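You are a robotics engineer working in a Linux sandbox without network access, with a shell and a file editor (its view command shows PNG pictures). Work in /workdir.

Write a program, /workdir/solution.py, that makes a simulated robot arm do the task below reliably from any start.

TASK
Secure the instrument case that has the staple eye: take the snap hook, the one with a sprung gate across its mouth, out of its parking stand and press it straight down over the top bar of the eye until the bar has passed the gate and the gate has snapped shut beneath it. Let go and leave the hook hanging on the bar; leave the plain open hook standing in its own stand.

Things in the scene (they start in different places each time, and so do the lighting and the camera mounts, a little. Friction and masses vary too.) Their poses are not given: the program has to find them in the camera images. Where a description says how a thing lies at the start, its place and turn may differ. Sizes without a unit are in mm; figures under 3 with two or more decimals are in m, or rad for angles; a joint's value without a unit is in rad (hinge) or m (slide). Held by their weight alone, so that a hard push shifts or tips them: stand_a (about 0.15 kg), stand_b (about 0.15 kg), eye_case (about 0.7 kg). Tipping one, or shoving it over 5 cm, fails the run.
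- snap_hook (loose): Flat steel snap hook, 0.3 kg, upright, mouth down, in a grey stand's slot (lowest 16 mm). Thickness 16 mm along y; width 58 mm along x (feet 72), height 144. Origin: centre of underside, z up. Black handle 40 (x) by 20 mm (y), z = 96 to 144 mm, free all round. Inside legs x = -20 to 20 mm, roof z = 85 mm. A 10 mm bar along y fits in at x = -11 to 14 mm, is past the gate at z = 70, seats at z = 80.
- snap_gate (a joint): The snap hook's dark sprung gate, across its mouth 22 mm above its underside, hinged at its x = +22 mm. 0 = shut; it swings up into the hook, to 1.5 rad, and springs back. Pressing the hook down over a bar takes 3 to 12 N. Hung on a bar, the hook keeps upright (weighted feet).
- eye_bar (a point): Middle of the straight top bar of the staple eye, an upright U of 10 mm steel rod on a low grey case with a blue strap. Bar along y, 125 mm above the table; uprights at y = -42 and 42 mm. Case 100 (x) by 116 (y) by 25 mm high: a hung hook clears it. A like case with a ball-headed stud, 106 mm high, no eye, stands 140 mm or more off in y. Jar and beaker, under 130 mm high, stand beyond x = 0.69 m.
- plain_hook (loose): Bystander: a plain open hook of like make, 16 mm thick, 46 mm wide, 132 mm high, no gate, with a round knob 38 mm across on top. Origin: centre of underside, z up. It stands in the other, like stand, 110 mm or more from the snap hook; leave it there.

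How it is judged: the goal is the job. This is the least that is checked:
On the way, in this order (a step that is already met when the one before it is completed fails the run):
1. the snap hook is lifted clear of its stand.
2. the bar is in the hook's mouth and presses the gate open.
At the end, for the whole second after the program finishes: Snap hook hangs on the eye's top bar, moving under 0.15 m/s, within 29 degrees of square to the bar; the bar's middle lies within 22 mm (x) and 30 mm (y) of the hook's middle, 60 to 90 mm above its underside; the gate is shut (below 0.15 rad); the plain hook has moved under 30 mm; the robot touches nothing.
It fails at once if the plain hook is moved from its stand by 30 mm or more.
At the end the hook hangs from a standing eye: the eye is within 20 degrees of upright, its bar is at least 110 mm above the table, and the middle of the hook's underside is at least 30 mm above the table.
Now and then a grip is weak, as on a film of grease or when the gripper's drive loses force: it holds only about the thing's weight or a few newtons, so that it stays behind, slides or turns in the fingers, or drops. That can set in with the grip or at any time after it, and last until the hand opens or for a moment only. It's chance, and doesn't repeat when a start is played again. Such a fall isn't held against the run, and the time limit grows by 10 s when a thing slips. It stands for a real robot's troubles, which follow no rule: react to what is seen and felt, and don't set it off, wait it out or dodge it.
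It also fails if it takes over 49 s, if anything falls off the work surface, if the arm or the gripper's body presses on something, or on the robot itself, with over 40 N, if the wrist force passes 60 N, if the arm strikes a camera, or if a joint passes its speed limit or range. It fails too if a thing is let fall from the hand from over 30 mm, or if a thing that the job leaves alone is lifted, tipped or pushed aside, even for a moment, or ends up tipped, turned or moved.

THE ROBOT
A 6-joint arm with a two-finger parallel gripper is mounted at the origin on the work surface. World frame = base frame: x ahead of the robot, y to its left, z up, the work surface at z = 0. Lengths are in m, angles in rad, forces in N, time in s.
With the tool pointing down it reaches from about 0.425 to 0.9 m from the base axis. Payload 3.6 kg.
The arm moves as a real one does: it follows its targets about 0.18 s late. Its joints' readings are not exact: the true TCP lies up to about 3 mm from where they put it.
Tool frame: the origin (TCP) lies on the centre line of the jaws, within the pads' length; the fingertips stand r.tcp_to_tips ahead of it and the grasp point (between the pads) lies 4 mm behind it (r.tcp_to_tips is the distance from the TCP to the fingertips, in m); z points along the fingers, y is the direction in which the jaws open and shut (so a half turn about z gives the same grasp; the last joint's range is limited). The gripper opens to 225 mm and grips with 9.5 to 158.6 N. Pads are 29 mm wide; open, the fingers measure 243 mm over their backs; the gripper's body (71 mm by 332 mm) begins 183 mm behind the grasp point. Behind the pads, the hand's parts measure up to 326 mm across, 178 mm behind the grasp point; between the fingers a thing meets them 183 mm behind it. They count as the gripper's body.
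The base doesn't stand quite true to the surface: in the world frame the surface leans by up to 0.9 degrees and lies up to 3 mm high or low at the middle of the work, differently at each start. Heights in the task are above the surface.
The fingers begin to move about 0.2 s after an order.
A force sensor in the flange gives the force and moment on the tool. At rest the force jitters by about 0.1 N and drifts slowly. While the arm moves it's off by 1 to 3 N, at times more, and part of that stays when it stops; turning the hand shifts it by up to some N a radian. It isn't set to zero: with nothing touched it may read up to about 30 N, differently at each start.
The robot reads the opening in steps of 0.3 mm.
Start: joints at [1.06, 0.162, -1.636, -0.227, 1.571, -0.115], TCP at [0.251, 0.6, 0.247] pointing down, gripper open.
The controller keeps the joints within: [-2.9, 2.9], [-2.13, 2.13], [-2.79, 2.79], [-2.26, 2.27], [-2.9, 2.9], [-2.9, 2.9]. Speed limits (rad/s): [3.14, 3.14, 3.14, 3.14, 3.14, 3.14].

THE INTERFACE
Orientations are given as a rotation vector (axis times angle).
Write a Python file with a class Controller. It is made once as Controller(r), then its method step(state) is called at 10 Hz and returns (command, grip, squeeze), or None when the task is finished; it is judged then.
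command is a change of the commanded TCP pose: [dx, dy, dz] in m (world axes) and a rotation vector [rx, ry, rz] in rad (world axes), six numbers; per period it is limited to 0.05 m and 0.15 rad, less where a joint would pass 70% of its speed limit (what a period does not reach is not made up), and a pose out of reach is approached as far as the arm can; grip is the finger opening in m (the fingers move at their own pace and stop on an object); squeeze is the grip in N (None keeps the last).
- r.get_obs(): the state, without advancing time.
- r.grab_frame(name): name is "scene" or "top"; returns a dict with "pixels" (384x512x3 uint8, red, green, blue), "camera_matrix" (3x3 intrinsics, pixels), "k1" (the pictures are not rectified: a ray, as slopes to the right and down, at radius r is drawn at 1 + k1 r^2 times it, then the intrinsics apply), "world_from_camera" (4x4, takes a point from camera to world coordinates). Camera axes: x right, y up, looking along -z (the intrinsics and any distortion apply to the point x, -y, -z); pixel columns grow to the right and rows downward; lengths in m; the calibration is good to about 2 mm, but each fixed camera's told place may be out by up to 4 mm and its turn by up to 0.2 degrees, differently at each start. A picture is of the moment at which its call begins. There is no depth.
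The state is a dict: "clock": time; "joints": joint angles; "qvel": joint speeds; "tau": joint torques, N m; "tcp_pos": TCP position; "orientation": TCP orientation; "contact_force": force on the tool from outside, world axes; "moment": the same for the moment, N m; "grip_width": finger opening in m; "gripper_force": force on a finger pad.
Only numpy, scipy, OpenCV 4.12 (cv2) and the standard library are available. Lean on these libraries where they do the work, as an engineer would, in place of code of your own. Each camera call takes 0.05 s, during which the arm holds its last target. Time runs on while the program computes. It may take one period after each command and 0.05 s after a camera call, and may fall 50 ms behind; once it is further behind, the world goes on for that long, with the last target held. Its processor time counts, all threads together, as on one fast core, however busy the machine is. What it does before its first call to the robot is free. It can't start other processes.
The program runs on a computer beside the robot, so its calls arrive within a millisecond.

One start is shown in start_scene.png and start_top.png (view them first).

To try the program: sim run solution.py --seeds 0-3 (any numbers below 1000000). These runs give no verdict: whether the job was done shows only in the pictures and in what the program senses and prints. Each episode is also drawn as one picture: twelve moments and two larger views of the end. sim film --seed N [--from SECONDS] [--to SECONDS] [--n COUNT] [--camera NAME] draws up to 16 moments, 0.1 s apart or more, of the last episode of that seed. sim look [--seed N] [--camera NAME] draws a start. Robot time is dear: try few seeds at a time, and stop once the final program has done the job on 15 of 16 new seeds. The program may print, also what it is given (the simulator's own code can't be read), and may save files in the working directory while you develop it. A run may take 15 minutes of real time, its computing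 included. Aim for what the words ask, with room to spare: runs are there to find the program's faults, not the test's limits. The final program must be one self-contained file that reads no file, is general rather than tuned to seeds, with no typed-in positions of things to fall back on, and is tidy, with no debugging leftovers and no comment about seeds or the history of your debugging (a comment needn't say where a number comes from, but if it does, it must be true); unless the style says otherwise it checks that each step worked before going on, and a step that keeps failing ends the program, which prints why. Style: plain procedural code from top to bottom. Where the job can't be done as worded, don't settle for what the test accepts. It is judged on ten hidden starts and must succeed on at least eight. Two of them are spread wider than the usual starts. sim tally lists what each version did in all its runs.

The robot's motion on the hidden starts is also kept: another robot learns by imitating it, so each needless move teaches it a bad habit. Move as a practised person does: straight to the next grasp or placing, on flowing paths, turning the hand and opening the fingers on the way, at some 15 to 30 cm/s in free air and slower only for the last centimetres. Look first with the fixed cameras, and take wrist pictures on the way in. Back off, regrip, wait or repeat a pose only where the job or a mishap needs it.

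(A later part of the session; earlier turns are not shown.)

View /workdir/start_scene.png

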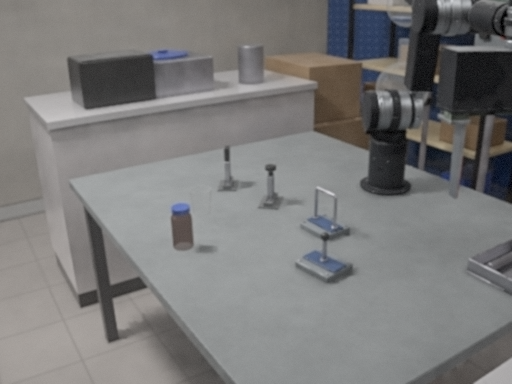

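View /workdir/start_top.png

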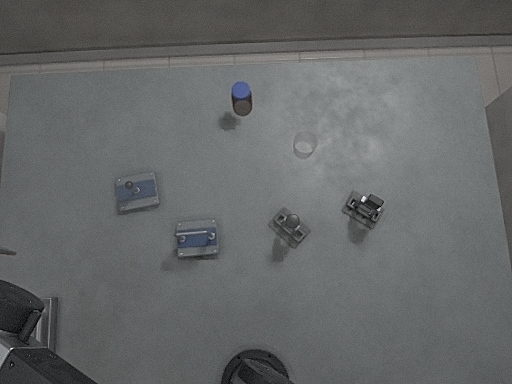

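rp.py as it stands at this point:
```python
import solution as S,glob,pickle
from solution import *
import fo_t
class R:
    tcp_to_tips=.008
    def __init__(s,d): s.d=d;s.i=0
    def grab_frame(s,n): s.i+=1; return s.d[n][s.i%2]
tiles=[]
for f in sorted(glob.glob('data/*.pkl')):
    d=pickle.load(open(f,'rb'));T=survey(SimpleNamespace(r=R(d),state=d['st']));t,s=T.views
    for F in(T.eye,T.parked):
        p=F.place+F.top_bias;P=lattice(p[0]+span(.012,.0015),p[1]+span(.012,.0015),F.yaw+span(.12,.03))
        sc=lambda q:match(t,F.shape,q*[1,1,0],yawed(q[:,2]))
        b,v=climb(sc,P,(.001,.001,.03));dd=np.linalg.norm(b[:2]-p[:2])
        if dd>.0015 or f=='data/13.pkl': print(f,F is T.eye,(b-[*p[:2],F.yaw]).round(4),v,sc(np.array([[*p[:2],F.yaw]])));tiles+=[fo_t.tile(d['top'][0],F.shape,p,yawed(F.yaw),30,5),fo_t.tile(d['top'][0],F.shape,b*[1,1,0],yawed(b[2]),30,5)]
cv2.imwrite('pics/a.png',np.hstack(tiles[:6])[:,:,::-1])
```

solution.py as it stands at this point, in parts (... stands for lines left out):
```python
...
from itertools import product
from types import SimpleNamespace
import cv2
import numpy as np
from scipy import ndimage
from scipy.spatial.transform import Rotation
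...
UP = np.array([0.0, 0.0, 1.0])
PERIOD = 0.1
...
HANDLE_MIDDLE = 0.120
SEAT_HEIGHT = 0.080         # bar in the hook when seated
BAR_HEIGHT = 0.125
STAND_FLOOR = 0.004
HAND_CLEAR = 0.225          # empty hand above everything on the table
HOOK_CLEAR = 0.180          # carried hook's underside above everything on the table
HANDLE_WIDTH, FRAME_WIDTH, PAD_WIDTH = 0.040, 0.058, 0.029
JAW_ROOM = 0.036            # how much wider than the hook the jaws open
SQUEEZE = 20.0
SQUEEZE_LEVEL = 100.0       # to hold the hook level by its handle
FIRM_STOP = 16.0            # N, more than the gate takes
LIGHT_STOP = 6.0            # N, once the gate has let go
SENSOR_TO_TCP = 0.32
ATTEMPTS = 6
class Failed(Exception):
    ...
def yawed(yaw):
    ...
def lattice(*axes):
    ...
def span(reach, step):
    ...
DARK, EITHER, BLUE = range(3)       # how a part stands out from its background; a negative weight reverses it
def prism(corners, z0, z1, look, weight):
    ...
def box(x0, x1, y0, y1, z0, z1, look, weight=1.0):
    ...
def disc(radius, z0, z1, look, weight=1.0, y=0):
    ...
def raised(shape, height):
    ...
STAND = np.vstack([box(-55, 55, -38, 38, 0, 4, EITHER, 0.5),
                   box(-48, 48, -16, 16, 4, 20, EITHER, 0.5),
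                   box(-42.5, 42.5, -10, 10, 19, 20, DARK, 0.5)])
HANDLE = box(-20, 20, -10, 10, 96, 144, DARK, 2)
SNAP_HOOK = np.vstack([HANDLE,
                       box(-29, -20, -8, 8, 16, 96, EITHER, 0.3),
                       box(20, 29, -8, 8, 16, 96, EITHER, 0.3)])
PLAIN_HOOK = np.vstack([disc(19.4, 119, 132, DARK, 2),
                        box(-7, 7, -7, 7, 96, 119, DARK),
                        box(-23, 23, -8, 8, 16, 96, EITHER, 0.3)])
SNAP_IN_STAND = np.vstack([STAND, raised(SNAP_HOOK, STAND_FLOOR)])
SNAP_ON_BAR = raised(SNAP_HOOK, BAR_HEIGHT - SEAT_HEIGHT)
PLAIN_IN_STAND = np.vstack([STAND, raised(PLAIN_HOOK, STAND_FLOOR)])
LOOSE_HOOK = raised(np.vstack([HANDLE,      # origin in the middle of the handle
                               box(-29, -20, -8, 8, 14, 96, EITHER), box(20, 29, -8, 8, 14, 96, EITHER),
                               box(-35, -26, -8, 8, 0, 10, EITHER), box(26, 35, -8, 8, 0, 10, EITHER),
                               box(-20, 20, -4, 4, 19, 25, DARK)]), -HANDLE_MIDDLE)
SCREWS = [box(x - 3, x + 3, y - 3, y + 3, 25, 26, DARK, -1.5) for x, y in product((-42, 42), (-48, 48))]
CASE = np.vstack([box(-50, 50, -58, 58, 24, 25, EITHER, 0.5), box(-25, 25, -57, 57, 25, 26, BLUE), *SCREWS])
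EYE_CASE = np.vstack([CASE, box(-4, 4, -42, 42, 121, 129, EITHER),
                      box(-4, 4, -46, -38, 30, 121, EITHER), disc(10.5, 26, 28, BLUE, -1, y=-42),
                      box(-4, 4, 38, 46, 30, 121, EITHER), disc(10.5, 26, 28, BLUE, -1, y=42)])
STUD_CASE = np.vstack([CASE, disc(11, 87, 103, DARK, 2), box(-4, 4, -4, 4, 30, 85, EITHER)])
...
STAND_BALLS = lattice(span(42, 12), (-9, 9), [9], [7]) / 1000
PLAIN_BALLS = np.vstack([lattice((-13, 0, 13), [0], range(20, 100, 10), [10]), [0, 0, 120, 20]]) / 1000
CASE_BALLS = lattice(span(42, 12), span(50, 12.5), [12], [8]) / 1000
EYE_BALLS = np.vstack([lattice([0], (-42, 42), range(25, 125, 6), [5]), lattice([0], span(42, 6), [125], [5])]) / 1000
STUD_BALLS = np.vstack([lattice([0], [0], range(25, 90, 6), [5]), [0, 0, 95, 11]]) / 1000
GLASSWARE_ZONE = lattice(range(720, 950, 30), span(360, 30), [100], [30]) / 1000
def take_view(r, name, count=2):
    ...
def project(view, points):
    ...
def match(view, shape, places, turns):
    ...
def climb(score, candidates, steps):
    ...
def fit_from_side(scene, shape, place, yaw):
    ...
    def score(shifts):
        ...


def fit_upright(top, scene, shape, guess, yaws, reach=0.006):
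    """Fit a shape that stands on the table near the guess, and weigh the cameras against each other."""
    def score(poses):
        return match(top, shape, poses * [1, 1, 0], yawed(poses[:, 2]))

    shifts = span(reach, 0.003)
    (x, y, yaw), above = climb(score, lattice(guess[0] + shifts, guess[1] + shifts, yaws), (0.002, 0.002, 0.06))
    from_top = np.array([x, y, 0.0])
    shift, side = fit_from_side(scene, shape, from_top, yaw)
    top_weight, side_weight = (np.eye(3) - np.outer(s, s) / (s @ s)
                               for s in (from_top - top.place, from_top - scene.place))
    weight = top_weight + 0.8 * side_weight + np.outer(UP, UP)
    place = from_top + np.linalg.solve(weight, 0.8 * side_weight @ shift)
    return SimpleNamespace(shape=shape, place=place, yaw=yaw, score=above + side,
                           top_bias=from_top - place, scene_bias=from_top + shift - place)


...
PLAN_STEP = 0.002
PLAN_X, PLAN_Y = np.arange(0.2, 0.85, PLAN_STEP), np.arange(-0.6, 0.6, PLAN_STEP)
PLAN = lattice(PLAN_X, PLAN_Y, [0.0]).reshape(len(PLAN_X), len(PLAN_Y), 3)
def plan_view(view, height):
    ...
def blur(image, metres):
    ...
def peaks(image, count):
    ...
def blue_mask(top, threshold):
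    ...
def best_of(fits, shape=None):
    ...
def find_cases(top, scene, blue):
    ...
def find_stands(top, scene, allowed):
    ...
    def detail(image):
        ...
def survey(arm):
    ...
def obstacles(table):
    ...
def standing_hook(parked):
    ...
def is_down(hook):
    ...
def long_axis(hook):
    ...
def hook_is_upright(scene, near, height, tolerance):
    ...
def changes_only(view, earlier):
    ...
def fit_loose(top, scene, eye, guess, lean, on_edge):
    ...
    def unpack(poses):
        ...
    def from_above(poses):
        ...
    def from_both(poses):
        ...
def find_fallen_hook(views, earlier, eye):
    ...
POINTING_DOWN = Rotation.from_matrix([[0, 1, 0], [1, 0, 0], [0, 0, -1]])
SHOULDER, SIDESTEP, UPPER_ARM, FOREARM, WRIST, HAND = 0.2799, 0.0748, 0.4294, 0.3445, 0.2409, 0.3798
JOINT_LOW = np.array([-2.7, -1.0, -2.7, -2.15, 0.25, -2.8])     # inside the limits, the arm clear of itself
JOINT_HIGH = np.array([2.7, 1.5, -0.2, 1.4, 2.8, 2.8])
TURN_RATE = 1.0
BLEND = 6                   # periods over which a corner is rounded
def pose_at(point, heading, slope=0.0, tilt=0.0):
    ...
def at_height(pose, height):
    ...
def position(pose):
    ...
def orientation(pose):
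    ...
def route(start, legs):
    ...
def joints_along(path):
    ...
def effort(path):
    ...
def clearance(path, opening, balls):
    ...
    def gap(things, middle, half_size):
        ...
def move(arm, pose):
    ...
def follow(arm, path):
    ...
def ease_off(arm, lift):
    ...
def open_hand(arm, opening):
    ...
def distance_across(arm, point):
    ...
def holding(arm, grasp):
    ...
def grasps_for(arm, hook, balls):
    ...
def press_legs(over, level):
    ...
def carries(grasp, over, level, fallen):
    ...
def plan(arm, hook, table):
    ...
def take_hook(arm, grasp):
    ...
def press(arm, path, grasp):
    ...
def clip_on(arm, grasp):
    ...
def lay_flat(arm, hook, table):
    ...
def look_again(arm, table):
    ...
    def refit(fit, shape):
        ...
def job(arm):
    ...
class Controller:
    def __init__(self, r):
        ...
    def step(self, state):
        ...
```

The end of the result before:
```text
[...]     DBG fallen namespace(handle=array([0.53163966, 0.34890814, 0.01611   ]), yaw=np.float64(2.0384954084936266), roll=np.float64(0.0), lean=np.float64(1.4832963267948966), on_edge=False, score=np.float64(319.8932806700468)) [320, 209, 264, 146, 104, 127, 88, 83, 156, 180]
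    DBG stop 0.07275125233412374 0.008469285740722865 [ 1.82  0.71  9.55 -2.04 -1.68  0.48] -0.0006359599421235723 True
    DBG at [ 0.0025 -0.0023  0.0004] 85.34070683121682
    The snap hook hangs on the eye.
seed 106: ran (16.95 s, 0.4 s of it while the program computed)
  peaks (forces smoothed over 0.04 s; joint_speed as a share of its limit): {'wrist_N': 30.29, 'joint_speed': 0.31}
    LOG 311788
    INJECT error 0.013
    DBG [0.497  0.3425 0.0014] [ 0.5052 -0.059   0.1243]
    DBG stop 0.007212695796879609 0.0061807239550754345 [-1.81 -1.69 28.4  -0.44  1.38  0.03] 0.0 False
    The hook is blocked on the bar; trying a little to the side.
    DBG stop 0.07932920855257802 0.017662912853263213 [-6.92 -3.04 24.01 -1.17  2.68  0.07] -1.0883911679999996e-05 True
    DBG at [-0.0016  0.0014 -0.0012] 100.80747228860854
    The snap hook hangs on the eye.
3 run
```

```bash
cd /workdir; sed -i 's/shifts = span(reach, 0.003)/shifts = span(reach, 0.002)/' solution.py; python3 rp.py; cp solution.py with_dbg.py; sed -i '/print("DBG/d' solution.py; awk 'length>120{print FILENAME": "FNR}' solution.py; cat -n solution.py
```

```text
data/13.pkl True [ 0.     -0.0001  0.    ] 134.5400536279194 [134.42893342]
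data/13.pkl False [0. 0. 0.] 92.41278114467859 [92.41278114]
data/p906640.pkl True [0.0035 0.0005 0.0075] 124.96010274067521 [118.71385203]
solution.py: 570
     1	"""Take the snap hook from its stand and clip it onto the staple eye.
     2	
     3	The hook and the eye are found by fitting their outlines to both fixed cameras. The handle is
     4	gripped across its width, so that the jaws centre the mouth, and the hook is pressed down until
     5	the bar is felt to seat. A hook that slips from the hand is looked for and picked up again.
     6	"""
     7	from itertools import product
     8	from types import SimpleNamespace
     9	
    10	import cv2
    11	import numpy as np
    12	from scipy import ndimage
    13	from scipy.spatial.transform import Rotation
    14	
    15	cv2.setNumThreads(1)
    16	
    17	UP = np.array([0.0, 0.0, 1.0])
    18	PERIOD = 0.1
    19	
    20	# Heights in m: on the hook above its underside, otherwise above the table.
    21	HANDLE_MIDDLE = 0.120
    22	SEAT_HEIGHT = 0.080         # bar in the hook when seated
    23	BAR_HEIGHT = 0.125
    24	STAND_FLOOR = 0.004
    25	HAND_CLEAR = 0.225          # empty hand above everything on the table
    26	HOOK_CLEAR = 0.180          # carried hook's underside above everything on the table
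    27	
    28	HANDLE_WIDTH, FRAME_WIDTH, PAD_WIDTH = 0.040, 0.058, 0.029
    29	JAW_ROOM = 0.036            # how much wider than the hook the jaws open
    30	SQUEEZE = 20.0
    31	SQUEEZE_LEVEL = 100.0       # to hold the hook level by its handle
    32	FIRM_STOP = 16.0            # N, more than the gate takes
    33	LIGHT_STOP = 6.0            # N, once the gate has let go
    34	SENSOR_TO_TCP = 0.32
    35	ATTEMPTS = 6
    36	
    37	
    38	class Failed(Exception):
    39	    """A step could not be done; the message says why."""
    40	
    41	
    42	def yawed(yaw):
    43	    return Rotation.from_rotvec(np.multiply.outer(yaw, UP)).as_matrix()
    44	
    45	
    46	def lattice(*axes):
    47	    return np.stack(np.meshgrid(*axes, indexing="ij"), -1).reshape(-1, len(axes))
    48	
    49	
    50	def span(reach, step):
    51	    return np.arange(-reach, reach + step / 2, step)
    52	
    53	
    54	# ------------------------------------------------------------------ shapes (mm)
    55	
    56	DARK, EITHER, BLUE = range(3)       # how a part stands out from its background; a negative weight reverses it
    57	
    58	
    59	def prism(corners, z0, z1, look, weight):
    60	    """Edges of an upright convex prism with anticlockwise corners.
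    61	
    62	    Each row holds start, end (m), the normals of the two adjoining faces, look and weight."""
    63	    ring = np.array(corners, float)
    64	    following = np.roll(ring, -1, 0)
    65	    normals = [(dy, -dx, 0) for dx, dy in following - ring]
    66	    rows = []
    67	    for i, (a, b) in enumerate(zip(ring, following)):
    68	        rows.append([*a, z1, *b, z1, *UP, *normals[i], look, weight])
    69	        rows.append([*a, z0, *b, z0, *normals[i], *-UP, look, weight])
    70	        rows.append([*a, z0, *a, z1, *normals[i - 1], *normals[i], look, weight])
    71	    rows = np.array(rows)
    72	    rows[:, :6] /= 1000
    73	    return rows
    74	
    75	
    76	def box(x0, x1, y0, y1, z0, z1, look, weight=1.0):
    77	    return prism([(x0, y0), (x1, y0), (x1, y1), (x0, y1)], z0, z1, look, weight)
    78	
    79	
    80	def disc(radius, z0, z1, look, weight=1.0, y=0):
    81	    angles = np.arange(10) * np.pi / 5
    82	    return prism(radius * np.c_[np.cos(angles), np.sin(angles)] + [0, y], z0, z1, look, weight)
    83	
    84	
    85	def raised(shape, height):
    86	    shape = shape.copy()
    87	    shape[:, [2, 5]] += height
    88	    return shape
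    89	
    90	
    91	STAND = np.vstack([box(-55, 55, -38, 38, 0, 4, EITHER, 0.5),
    92	                   box(-48, 48, -16, 16, 4, 20, EITHER, 0.5),
    93	                   box(-42.5, 42.5, -10, 10, 19, 20, DARK, 0.5)])
    94	HANDLE = box(-20, 20, -10, 10, 96, 144, DARK, 2)
    95	SNAP_HOOK = np.vstack([HANDLE,
    96	                       box(-29, -20, -8, 8, 16, 96, EITHER, 0.3),
    97	                       box(20, 29, -8, 8, 16, 96, EITHER, 0.3)])
    98	PLAIN_HOOK = np.vstack([disc(19.4, 119, 132, DARK, 2),
    99	                        box(-7, 7, -7, 7, 96, 119, DARK),
   100	                        box(-23, 23, -8, 8, 16, 96, EITHER, 0.3)])
   101	SNAP_IN_STAND = np.vstack([STAND, raised(SNAP_HOOK, STAND_FLOOR)])
   102	SNAP_ON_BAR = raised(SNAP_HOOK, BAR_HEIGHT - SEAT_HEIGHT)
   103	PLAIN_IN_STAND = np.vstack([STAND, raised(PLAIN_HOOK, STAND_FLOOR)])
   104	LOOSE_HOOK = raised(np.vstack([HANDLE,      # origin in the middle of the handle
   105	                               box(-29, -20, -8, 8, 14, 96, EITHER), box(20, 29, -8, 8, 14, 96, EITHER),
   106	                               box(-35, -26, -8, 8, 0, 10, EITHER), box(26, 35, -8, 8, 0, 10, EITHER),
   107	                               box(-20, 20, -4, 4, 19, 25, DARK)]), -HANDLE_MIDDLE)
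   108	SCREWS = [box(x - 3, x + 3, y - 3, y + 3, 25, 26, DARK, -1.5) for x, y in product((-42, 42), (-48, 48))]
   109	CASE = np.vstack([box(-50, 50, -58, 58, 24, 25, EITHER, 0.5), box(-25, 25, -57, 57, 25, 26, BLUE), *SCREWS])
   110	EYE_CASE = np.vstack([CASE, box(-4, 4, -42, 42, 121, 129, EITHER),
   111	                      box(-4, 4, -46, -38, 30, 121, EITHER), disc(10.5, 26, 28, BLUE, -1, y=-42),
   112	                      box(-4, 4, 38, 46, 30, 121, EITHER), disc(10.5, 26, 28, BLUE, -1, y=42)])
   113	STUD_CASE = np.vstack([CASE, disc(11, 87, 103, DARK, 2), box(-4, 4, -4, 4, 30, 85, EITHER)])
   114	
   115	# The same things as balls (x, y, z, radius) for the hand to keep clear of.
   116	STAND_BALLS = lattice(span(42, 12), (-9, 9), [9], [7]) / 1000
   117	PLAIN_BALLS = np.vstack([lattice((-13, 0, 13), [0], range(20, 100, 10), [10]), [0, 0, 120, 20]]) / 1000
   118	CASE_BALLS = lattice(span(42, 12), span(50, 12.5), [12], [8]) / 1000
   119	EYE_BALLS = np.vstack([lattice([0], (-42, 42), range(25, 125, 6), [5]), lattice([0], span(42, 6), [125], [5])]) / 1000
   120	STUD_BALLS = np.vstack([lattice([0], [0], range(25, 90, 6), [5]), [0, 0, 95, 11]]) / 1000
   121	GLASSWARE_ZONE = lattice(range(720, 950, 30), span(360, 30), [100], [30]) / 1000
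   122	
   123	
   124	# ------------------------------------------------------------------ fitting shapes to pictures
   125	
   126	def take_view(r, name, count=2):
   127	    """Averaged frames of one camera, as log brightness and blueness with their slopes."""
   128	    frames = [r.grab_frame(name) for _ in range(count)]
   129	    rgb = np.mean([f["pixels"] for f in frames], 0, dtype=np.float32) + 8
   130	    grey = rgb.mean(2)
   131	    planes = np.dstack([np.log(grey), (rgb[..., 2] - rgb[..., 0]) / grey])
   132	    smooth = cv2.GaussianBlur(planes, (0, 0), 0.6)
   133	    slopes = np.dstack([cv2.Sobel(smooth, -1, 1, 0, scale=1 / 8), cv2.Sobel(smooth, -1, 0, 1, scale=1 / 8)])
   134	    pose = frames[0]["world_from_camera"]
   135	    return SimpleNamespace(planes=planes, slopes=slopes, place=pose[:3, 3], axes=pose[:3, :3],
   136	                           matrix=frames[0]["camera_matrix"], k1=frames[0]["k1"])
   137	
   138	
   139	def project(view, points):
   140	    local = (points - view.place) @ view.axes
   141	    ray = local[..., :2] * [1, -1] / -local[..., 2:]
   142	    ray *= 1 + view.k1 * (ray[..., :1] ** 2 + ray[..., 1:] ** 2)
   143	    return (ray * view.matrix.diagonal()[:2] + view.matrix[:2, 2]).astype(np.float32)
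   144	
   145	
   146	def match(view, shape, places, turns):
   147	    """How well the shape's outlines lie on the picture's edges, for each place and rotation matrix."""
   148	    camera = np.einsum("ni,nij->nj", view.place - places, turns)
   149	    left, right = (camera @ n.T > (shape[:, :3] * n).sum(1) for n in (shape[:, 6:9], shape[:, 9:12]))
   150	    outline = left.astype(np.float32) - right
   151	    shape, outline = shape[outline.any(0)], outline[:, outline.any(0)]
   152	    start, end = (project(view, p @ turns.transpose(0, 2, 1) + places[:, None])
   153	                  for p in (shape[:, :3], shape[:, 3:6]))
   154	    along = end - start
   155	    length = np.hypot(along[..., 0], along[..., 1]) + 1e-6
   156	    look, weight = shape[:, 12], shape[:, 13]
   157	    contrasts = []
   158	    for share in (0.1, 0.3, 0.5, 0.7, 0.9):
   159	        slope = cv2.remap(view.slopes, start + share * along, None, cv2.INTER_LINEAR)
   160	        du = np.where(look == BLUE, -slope[..., 1], slope[..., 0])
   161	        dv = np.where(look == BLUE, -slope[..., 3], slope[..., 2])
   162	        outward = outline * (dv * along[..., 0] - du * along[..., 1]) / length
   163	        contrasts.append(outward / (np.abs(outward) + 0.1))
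   164	    contrast = np.mean(contrasts, 0)
   165	    return (np.where(look == EITHER, np.abs(contrast), contrast) * length) @ weight
   166	
   167	
   168	def climb(score, candidates, steps):
   169	    """The best candidate, refined on ever finer lattices, and its score."""
   170	    offsets = lattice(*[np.unique([-s, 0, s]) for s in steps])
   171	    for scale in (1, 1, 0.5, 0.5, 0.25, 0.12):
   172	        candidates = candidates[np.argmax(score(candidates))] + scale * offsets
   173	    scores = score(candidates)
   174	    return candidates[np.argmax(scores)], scores.max()
   175	
   176	
   177	def fit_from_side(scene, shape, place, yaw):
   178	    """The shift, across the line of sight and upward, that lays an upright shape on the picture."""
   179	    across = np.cross(place - scene.place, UP)
   180	    axes = np.array([across / np.linalg.norm(across), UP])
   181	
   182	    def score(shifts):
   183	        return match(scene, shape, place + shifts @ axes, yawed(np.full(len(shifts), yaw)))
   184	
   185	    shift, best = climb(score, lattice(span(0.016, 0.002), span(0.016, 0.002)), (0.001, 0.001))
   186	    return shift @ axes, best
   187	
   188	
   189	def fit_upright(top, scene, shape, guess, yaws, reach=0.006):
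   190	    """Fit a shape that stands on the table near the guess, and weigh the cameras against each other."""
   191	    def score(poses):
   192	        return match(top, shape, poses * [1, 1, 0], yawed(poses[:, 2]))
   193	
   194	    shifts = span(reach, 0.002)
   195	    (x, y, yaw), above = climb(score, lattice(guess[0] + shifts, guess[1] + shifts, yaws), (0.002, 0.002, 0.06))
   196	    from_top = np.array([x, y, 0.0])
   197	    shift, side = fit_from_side(scene, shape, from_top, yaw)
   198	    top_weight, side_weight = (np.eye(3) - np.outer(s, s) / (s @ s)
   199	                               for s in (from_top - top.place, from_top - scene.place))
   200	    weight = top_weight + 0.8 * side_weight + np.outer(UP, UP)
   201	    place = from_top + np.linalg.solve(weight, 0.8 * side_weight @ shift)
   202	    return SimpleNamespace(shape=shape, place=place, yaw=yaw, score=above + side,
   203	                           top_bias=from_top - place, scene_bias=from_top + shift - place)
   204	
   205	
   206	# ------------------------------------------------------------------ finding things
   207	
   208	PLAN_STEP = 0.002
   209	PLAN_X, PLAN_Y = np.arange(0.2, 0.85, PLAN_STEP), np.arange(-0.6, 0.6, PLAN_STEP)
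   210	PLAN = lattice(PLAN_X, PLAN_Y, [0.0]).reshape(len(PLAN_X), len(PLAN_Y), 3)
   211	
   212	
   213	def plan_view(view, height):
   214	    """The picture redrawn on the level plane at the given height."""
   215	    return cv2.remap(view.planes, project(view, PLAN + height * UP), None, cv2.INTER_LINEAR,
   216	                     borderMode=cv2.BORDER_REPLICATE)
   217	
   218	
   219	def blur(image, metres):
   220	    return cv2.GaussianBlur(image, (0, 0), metres / PLAN_STEP)
   221	
   222	
   223	def peaks(image, count):
   224	    cells = np.argwhere((image == ndimage.maximum_filter(image, 21)) & (image > 0))
   225	    return sorted(map(tuple, cells), key=lambda cell: -image[cell])[:count]
   226	
   227	
   228	def blue_mask(top, threshold):
   229	    blueness = blur(plan_view(top, 0.025)[..., 1], 0.002)
   230	    mask = cv2.morphologyEx(np.uint8(blueness > np.median(blueness) + threshold), cv2.MORPH_CLOSE, np.ones((5, 5)))
   231	    return cv2.morphologyEx(mask, cv2.MORPH_OPEN, np.ones((7, 7)))
   232	
   233	
   234	def best_of(fits, shape=None):
   235	    """The best fit, or the best of those with the given shape; None if there is none."""
   236	    return max((fit for fit in fits if shape is None or fit.shape is shape), key=lambda fit: fit.score, default=None)
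   237	
   238	
   239	def find_cases(top, scene, blue):
   240	    """The cases, known by their blue straps, each fitted with an eye or a stud, whichever suits it."""
   241	    cases = []
   242	    for contour in cv2.findContours(blue, cv2.RETR_EXTERNAL, cv2.CHAIN_APPROX_SIMPLE)[0]:
   243	        (column, row), size, degrees = cv2.minAreaRect(contour)
   244	        if 0.07 < max(size) * PLAN_STEP < 0.15 and 0.025 < min(size) * PLAN_STEP < 0.08:
   245	            yaws = span(0.24, 0.06) - np.radians(degrees) + (0 if size[0] > size[1] else np.pi / 2)
   246	            guess = PLAN[round(row), round(column)]
   247	            cases.append(best_of(fit_upright(top, scene, shape, guess, yaws, 0.012)
   248	                                 for shape in (EYE_CASE, STUD_CASE)))
   249	    return [case for case in cases if case.score > 160]
   250	
   251	
   252	def find_stands(top, scene, allowed):
   253	    """The two stands, each a pale rim round a dark slot on a plate, fitted with their hooks."""
   254	    def detail(image):
   255	        return blur(image, 0.0012) - blur(image, 0.006)
   256	
   257	    picture = np.tanh(detail(plan_view(top, 0.02)[..., 0]) / 0.15)
   258	    yaws = np.arange(24) * np.pi / 24
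   259	    patch = lattice(span(72, 2), span(72, 2), [0]).reshape(73, 73, 3)
   260	    responses = []
   261	    for yaw in yaws:
   262	        u, v, _ = np.abs(patch @ yawed(yaw)).transpose(2, 0, 1)
   263	        pattern = sum(shade * np.clip(np.minimum(a - u, b - v) / 2 + 0.5, 0, 1)
   264	                      for a, b, shade in ((55, 38, -0.3), (48, 16, 0.3), (42.5, 10, -0.7)))
   265	        responses.append(cv2.filter2D(picture, -1, detail(pattern)))
   266	    responses = np.dstack(responses)
   267	    stands = []
   268	    for cell in peaks(responses.max(2) * allowed, 5):
   269	        near = yaws[responses[cell].argmax()] + span(0.07, 0.07)
   270	        fits = [fit_upright(top, scene, shape, PLAN[cell], near) for shape in (SNAP_IN_STAND, PLAIN_IN_STAND)]
   271	        stands.append(SimpleNamespace(snap=fits[0], plain=fits[1], score=best_of(fits).score))
   272	    stands = [stand for stand in stands if stand.score > 135]
   273	    first = best_of(stands)
   274	    second = best_of(other for other in stands if np.linalg.norm(other.snap.place - first.snap.place) > 0.08)
< truncated lines 279-499 >
...07
   496	
   497	
   498	# ------------------------------------------------------------------ the steps of the job
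   499	
   500	def grasps_for(arm, hook, balls):
   501	    """The ways to take the hook that the hand can reach without touching anything.
   502	
   503	    A standing hook is taken by its handle. A fallen one may also be taken by its frame, with the
   504	    hand leaning the same way as the hook; `upright` is the hand's tilt that then stands it up."""
   505	    holds = [(HANDLE_MIDDLE, HANDLE_WIDTH)]
   506	    if is_down(hook):
   507	        holds += [(0.075, FRAME_WIDTH), (0.045, FRAME_WIDTH)]
   508	    tilts = sorted({min(hook.lean, most) for most in (0.6, 0.4, 0.2, 0.0)})
   509	    slopes = sorted({hook.roll - np.clip(hook.roll, -slack, slack) for slack in (0.1, 0.35)})
   510	    nearest = round((arm.pose[3] - hook.yaw) / np.pi)
   511	    along = long_axis(hook)
   512	    start_height = HAND_CLEAR if distance_across(arm, hook.handle) > 0.02 else arm.pose[2]
   513	    slow_zone, slow_speed = (0.035, 0.025) if is_down(hook) else (0.02, 0.07)
   514	    grasps = []
   515	    for (height, width), tilt, slope, half_turns in product(holds, tilts, slopes, range(nearest - 1, nearest + 2)):
   516	        side = (-1) ** half_turns
   517	        lowest_corner = arm.r.tcp_to_tips * np.cos(tilt) + PAD_WIDTH / 2 * abs(np.sin(tilt))
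   518	        overlap = 0.007 * (1 + max(along[2], 0))
   519	        offset = (height - HANDLE_MIDDLE) * along + (lowest_corner - overlap) * UP
   520	        pose = pose_at(hook.handle + offset, hook.yaw + half_turns * np.pi, side * slope, side * tilt)
   521	        reach = route(arm.pose, [(at_height(pose, start_height), 0.28),
   522	                                 (at_height(pose, pose[2] + slow_zone), 0.17), (pose, slow_speed)])
   523	        cost = effort(reach) + 8 * (hook.lean - tilt) + 15 * abs(hook.roll - slope)
   524	        if cost == np.inf:
   525	            continue
   526	        descent = np.linspace(at_height(pose, HAND_CLEAR), pose, 24)
   527	        gap, opening = max((min(clearance(descent, width + room, balls), 0.012), width + room)
   528	                           for room in (JAW_ROOM, JAW_ROOM / 2))
   529	        if gap > 0.002:
   530	            grasps.append(SimpleNamespace(pose=pose, reach=reach, cost=cost - 800 * gap, width=width, opening=opening,
   531	                                          upright=side * (tilt - hook.lean), height=HANDLE_MIDDLE + offset @ along,
   532	                                          aside=side * np.sin(hook.lean) * (lowest_corner - overlap),
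   533	                                          squeeze=SQUEEZE_LEVEL if is_down(hook) else SQUEEZE))
   534	    return grasps
   535	
   536	
   537	def press_legs(over, level):
   538	    """Down through the gate, then slowly to beyond the deepest that the seat can be."""
   539	    return [(at_height(over, level - SEAT_HEIGHT + 0.018), 0.04),
   540	            (at_height(over, level - SEAT_HEIGHT - 0.03), 0.016)]
   541	
   542	
   543	def carries(grasp, over, level, fallen):
   544	    """Paths from the grasp to the pose over the bar and on down. A fallen hook is turned upright
   545	    on the way, for which there is a choice of halfway poses."""
   546	    grip = grasp.pose
   547	    unseat = [(at_height(grip, grip[2] + 0.02), 0.08)]
   548	    ending = [(over, 0.26), (at_height(over, level + 0.02), 0.09)] + press_legs(over, level)
   549	    if not fallen:
   550	        return [route(grip, unseat + [(at_height(grip, over[2]), 0.22)] + ending)]
   551	    lifted = at_height(grip, max(HOOK_CLEAR, grip[2] + 0.12))
   552	    paths = []
   553	    for radius, turned, tilted in lattice((0.55, 0.7), (0.15, 0.5, 0.85), (0.15, 0.5, 0.85)):
   554	        halfway = np.r_[radius, (lifted + (over - lifted) * [0, 0.5, 0.5 + tilted / 2, turned, 1, tilted])[1:]]
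   555	        paths.append(route(grip, unseat + [(lifted, 0.2), (halfway, 0.22)] + ending))
   556	    return paths
   557	
   558	
   559	def plan(arm, hook, table):
   560	    """The grasp that asks least of the joints, with its path on to the seated hook."""
   561	    eye, balls = table.eye, obstacles(table)
   562	    options = []
   563	    for grasp in grasps_for(arm, hook, balls):
   564	        level = eye.place[2] + BAR_HEIGHT + grasp.height       # TCP height with the underside at the bar
   565	        nearest = round((grasp.pose[3] - eye.yaw) / np.pi)
   566	        for half_turns in range(nearest - 1, nearest + 2):
   567	            heading = eye.yaw + half_turns * np.pi
   568	            over = pose_at(eye.place + grasp.aside * yawed(heading)[:, 1], heading, 0, grasp.upright)
   569	            over, seated = at_height(over, HOOK_CLEAR + grasp.height), at_height(over, level - SEAT_HEIGHT)
   570	            if effort(over[None]) + effort(seated[None]) < np.inf and clearance(seated[None], grasp.width, balls) > 0.008:
   571	                travel = np.abs(np.diff(joints_along(np.array([grasp.pose, over])), axis=0)).sum()
   572	                options.append((grasp.cost + travel, grasp, over, level))
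   573	    for cost, grasp, over, level in sorted(options, key=lambda option: option[0]):
   574	        carry = min(carries(grasp, over, level, is_down(hook)), key=effort)
   575	        if effort(carry) < np.inf:
   576	            grasp.carry, grasp.level = carry, level
   577	            return grasp
   578	    raise Failed("the arm cannot take the hook from where it is to the eye")
   579	
   580	
   581	def take_hook(arm, grasp):
   582	    """Reach for the hook and close on it. Returns whether it is in the hand."""
   583	    arm.grip = grasp.opening
   584	    for pose in grasp.reach:
   585	        yield from move(arm, pose)
   586	        descending = np.allclose(pose, at_height(grasp.pose, pose[2]))
   587	        if descending and arm.loads[-1][2] - np.median(arm.loads[-8:], 0)[2] > 10:
   588	            yield from ease_off(arm, 0.002)
   589	            if arm.pose[2] - grasp.pose[2] > 0.014:
   590	                print("The fingers met something on the way to the hook.")
   591	                return False
   592	            break
   593	    arm.grip, arm.squeeze = 0.0, grasp.squeeze
   594	    for _ in range(15):
   595	        before = arm.state["grip_width"]
   596	        yield from move(arm, arm.pose)
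   597	        if before < grasp.opening - 0.005 and before - arm.state["grip_width"] < 0.002:
   598	            break
   599	    if not holding(arm, grasp):
   600	        print("The fingers did not close on the hook.")
   601	    return holding(arm, grasp)
   602	
   603	
   604	def press(arm, path, grasp):
   605	    """Follow a path that ends down over the bar, until a firm stop is felt.
   606	
   607	    Returns "seated", "lost", "missed" or "blocked", and the side on which the bar was felt."""
   608	    aim = path[-1]
   609	    across = yawed(aim[3])[:, 0]
   610	    lever = SENSOR_TO_TCP * orientation(aim).apply(UP) - (grasp.height - 0.035) * UP
   611	    moment_per_newton = np.cross(lever, across)
   612	    free = touched = None
   613	    yielded, past_gate = 0.0, False
   614	    for pose in path:
   615	        yield from move(arm, pose_at(position(pose) + yielded * across, *pose[3:]))
   616	        if not holding(arm, grasp):
   617	            return "lost", 0
   618	        if not np.allclose(pose, at_height(aim, pose[2])):
   619	            continue
   620	        arm.squeeze = min(grasp.squeeze, 2 * SQUEEZE)
   621	        depth = grasp.level - arm.state["tcp_pos"][2]
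   622	        if free is None or depth < -0.012:
   623	            free = np.median(arm.loads[-4:], 0)
   624	            if arm.loads[-1][2] - free[2] < FIRM_STOP:
   625	                continue
   626	        load = arm.loads[-1] - free
   627	        sideways = load[3:] @ moment_per_newton / (moment_per_newton @ moment_per_newton)
   628	
   629	        if load[2] > (LIGHT_STOP if past_gate else FIRM_STOP):
   630	            yield from ease_off(arm, 0.002)
   631	            # A hook that has slid down in the fingers seats early, but still after the gate's travel.
   632	            if depth > 0.06 or (touched is not None and depth - touched > 0.04):
   633	                return "seated", 0
   634	            return "blocked", -np.sign((load[3:] - np.cross(lever, load[:3])) @ np.cross(UP, across))
   635	        if touched is None and (load[2] > 2.5 or abs(sideways) > 1.0):
   636	            touched = depth
   637	        if touched is not None and depth - touched > 0.035 and load[2] < 1.5:
   638	            past_gate = True
   639	
   640	        # The gate pushes the bar sideways: give way, so that the case is not shoved. Past the gate,
   641	        # come back to the middle, so that the bar seats in the peak of the roof.
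   642	        give = 0.002 * (sideways - np.clip(sideways, -0.4, 0.4)) - (0.4 * yielded if past_gate else 0)
   643	        yielded = np.clip(yielded + np.clip(give, -0.003, 0.003), -0.014, 0.014)
   644	    return "missed", 0
   645	
   646	
   647	def clip_on(arm, grasp):
   648	    """Carry the hook to the eye and press it home, unless it slips from the hand."""
   649	    aim = grasp.carry[-1]
   650	    outcome, side = yield from press(arm, grasp.carry, grasp)
   651	    if outcome == "blocked":
   652	        for offset in np.array([0.011, -0.011, 0.022, -0.022]) * side:
   653	            print("The hook is blocked on the bar; trying a little to the side.")
   654	            clear = max(arm.pose[2], grasp.level) + 0.03
   655	            over = at_height(pose_at(position(aim) + offset * yawed(aim[3])[:, 0], *aim[3:]), clear)
   656	            legs = [(at_height(arm.pose, clear), 0.1), (over, 0.05)] + press_legs(over, grasp.level)
   657	            outcome, _ = yield from press(arm, route(arm.pose, legs), grasp)
   658	            if outcome != "blocked":
   659	                break
   660	    if outcome == "blocked":
   661	        raise Failed("the hook does not go over the bar")
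   662	    if outcome == "missed":
   663	        raise Failed("no bar was felt in the hook")
   664	    if outcome == "lost":
   665	        print("The hook slipped from the hand.")
   666	
   667	
   668	def lay_flat(arm, hook, table):
   669	    """Nudge a hook that lies on its narrow edge over onto its flat, with the inside of a finger."""
   670	    opening = HANDLE_WIDTH + JAW_ROOM
   671	    frame_top = hook.handle - 0.06 * long_axis(hook) + 0.024 * UP
   672	    nearest = round((arm.pose[3] - hook.yaw) / np.pi)
   673	    options = []
   674	    for half_turns, sweep in product(range(nearest - 1, nearest + 2), (-0.06, 0.06)):
   675	        heading = hook.yaw + half_turns * np.pi
   676	        start, end = (pose_at(frame_top + shift * yawed(heading)[:, 0], heading) for shift in (0, sweep))
   677	        path = route(arm.pose, [(at_height(start, HAND_CLEAR), 0.28), (start, 0.15), (end, 0.05)])
   678	        gap = clearance(path, opening, obstacles(table))
   679	        if effort(path) < np.inf and gap > 0.005:
   680	            options.append((effort(path) - 100 * min(gap, 0.05), path))
   681	    if not options:
   682	        raise Failed("the hook lies on its edge with no room to lay it flat")
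   683	    arm.grip = opening
   684	    yield from follow(arm, min(options, key=lambda option: option[0])[1])
   685	
   686	
   687	def look_again(arm, table):
   688	    """With the arm out of the way, find the hook after a mishap. Returns None if it hangs on the eye."""
   689	    top, scene = take_view(arm.r, "top"), take_view(arm.r, "scene")
   690	
   691	    def refit(fit, shape):
   692	        return fit_upright(top, scene, shape, fit.place, fit.yaw + span(0.24, 0.06), 0.021)
   693	
   694	    table.eye, table.parked = refit(table.eye, EYE_CASE), refit(table.parked, SNAP_IN_STAND)
   695	    if table.eye.score < 130:
   696	        raise Failed("the eye no longer stands where it stood")
   697	    if refit(table.eye, SNAP_ON_BAR).score > 105:
   698	        return None
   699	    if hook_is_upright(scene, table.parked, STAND_FLOOR, 0.012):
   700	        return standing_hook(table.parked)
   701	    return find_fallen_hook((top, scene), table.views, table.eye)
   702	
   703	
   704	def job(arm):
   705	    home = arm.pose
   706	    table = survey(arm)
   707	    hook = standing_hook(table.parked)
   708	    for _ in range(ATTEMPTS):
   709	        if hook.on_edge:
   710	            yield from lay_flat(arm, hook, table)
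   711	        else:
   712	            grasp = plan(arm, hook, table)
   713	            taken = yield from take_hook(arm, grasp)
   714	            if taken:
   715	                yield from clip_on(arm, grasp)
   716	            yield from open_hand(arm, grasp.width + JAW_ROOM if taken else grasp.opening)
   717	
   718	            # If the hook stayed behind in its stand, take it again from where the hand is.
   719	            if taken and not is_down(hook) and distance_across(arm, hook.handle) < 0.05:
   720	                if hook_is_upright(take_view(arm.r, "scene", 1), table.parked, STAND_FLOOR, 0.012):
   721	                    continue
   722	
   723	        # Draw the fingers clear and see whether the hook hangs on the bar.
   724	        if arm.pose[2] < HAND_CLEAR:
   725	            yield from follow(arm, route(arm.pose, [(at_height(arm.pose, HAND_CLEAR + 0.01), 0.18)]))
   726	        if distance_across(arm, table.eye.place) < 0.05:
   727	            if hook_is_upright(take_view(arm.r, "scene", 1), table.eye, BAR_HEIGHT - SEAT_HEIGHT, 0.025):
   728	                return
   729	
   730	        # It is not seen there: move out of the cameras' way and look for it.
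   731	        yield from follow(arm, [*route(arm.pose, [(home, 0.3)]), home, home, home])
   732	        hook = look_again(arm, table)
   733	        if hook is None:
   734	            return
   735	    raise Failed(f"the hook was not on the eye after {ATTEMPTS} attempts")
   736	
   737	
   738	class Controller:
   739	    def __init__(self, r):
   740	        self.r = r
   741	        self.steps = None
   742	
   743	    def step(self, state):
   744	        try:
   745	            if self.steps is not None:
   746	                return self.steps.send(state)
   747	            jaw_line = Rotation.from_rotvec(state["orientation"]).apply([0, 1, 0])
   748	            pose = pose_at(state["tcp_pos"], np.arctan2(jaw_line[1], jaw_line[0]))
   749	            self.steps = job(SimpleNamespace(r=self.r, state=state, pose=pose, grip=state["grip_width"],
   750	                                             squeeze=SQUEEZE, loads=[]))
   751	            return next(self.steps)
   752	        except StopIteration:
   753	            print("The snap hook hangs on the eye.")
   754	            return None
   755	        except Failed as reason:
   756	            print(f"Giving up: {reason}.")
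   757	            return None
```

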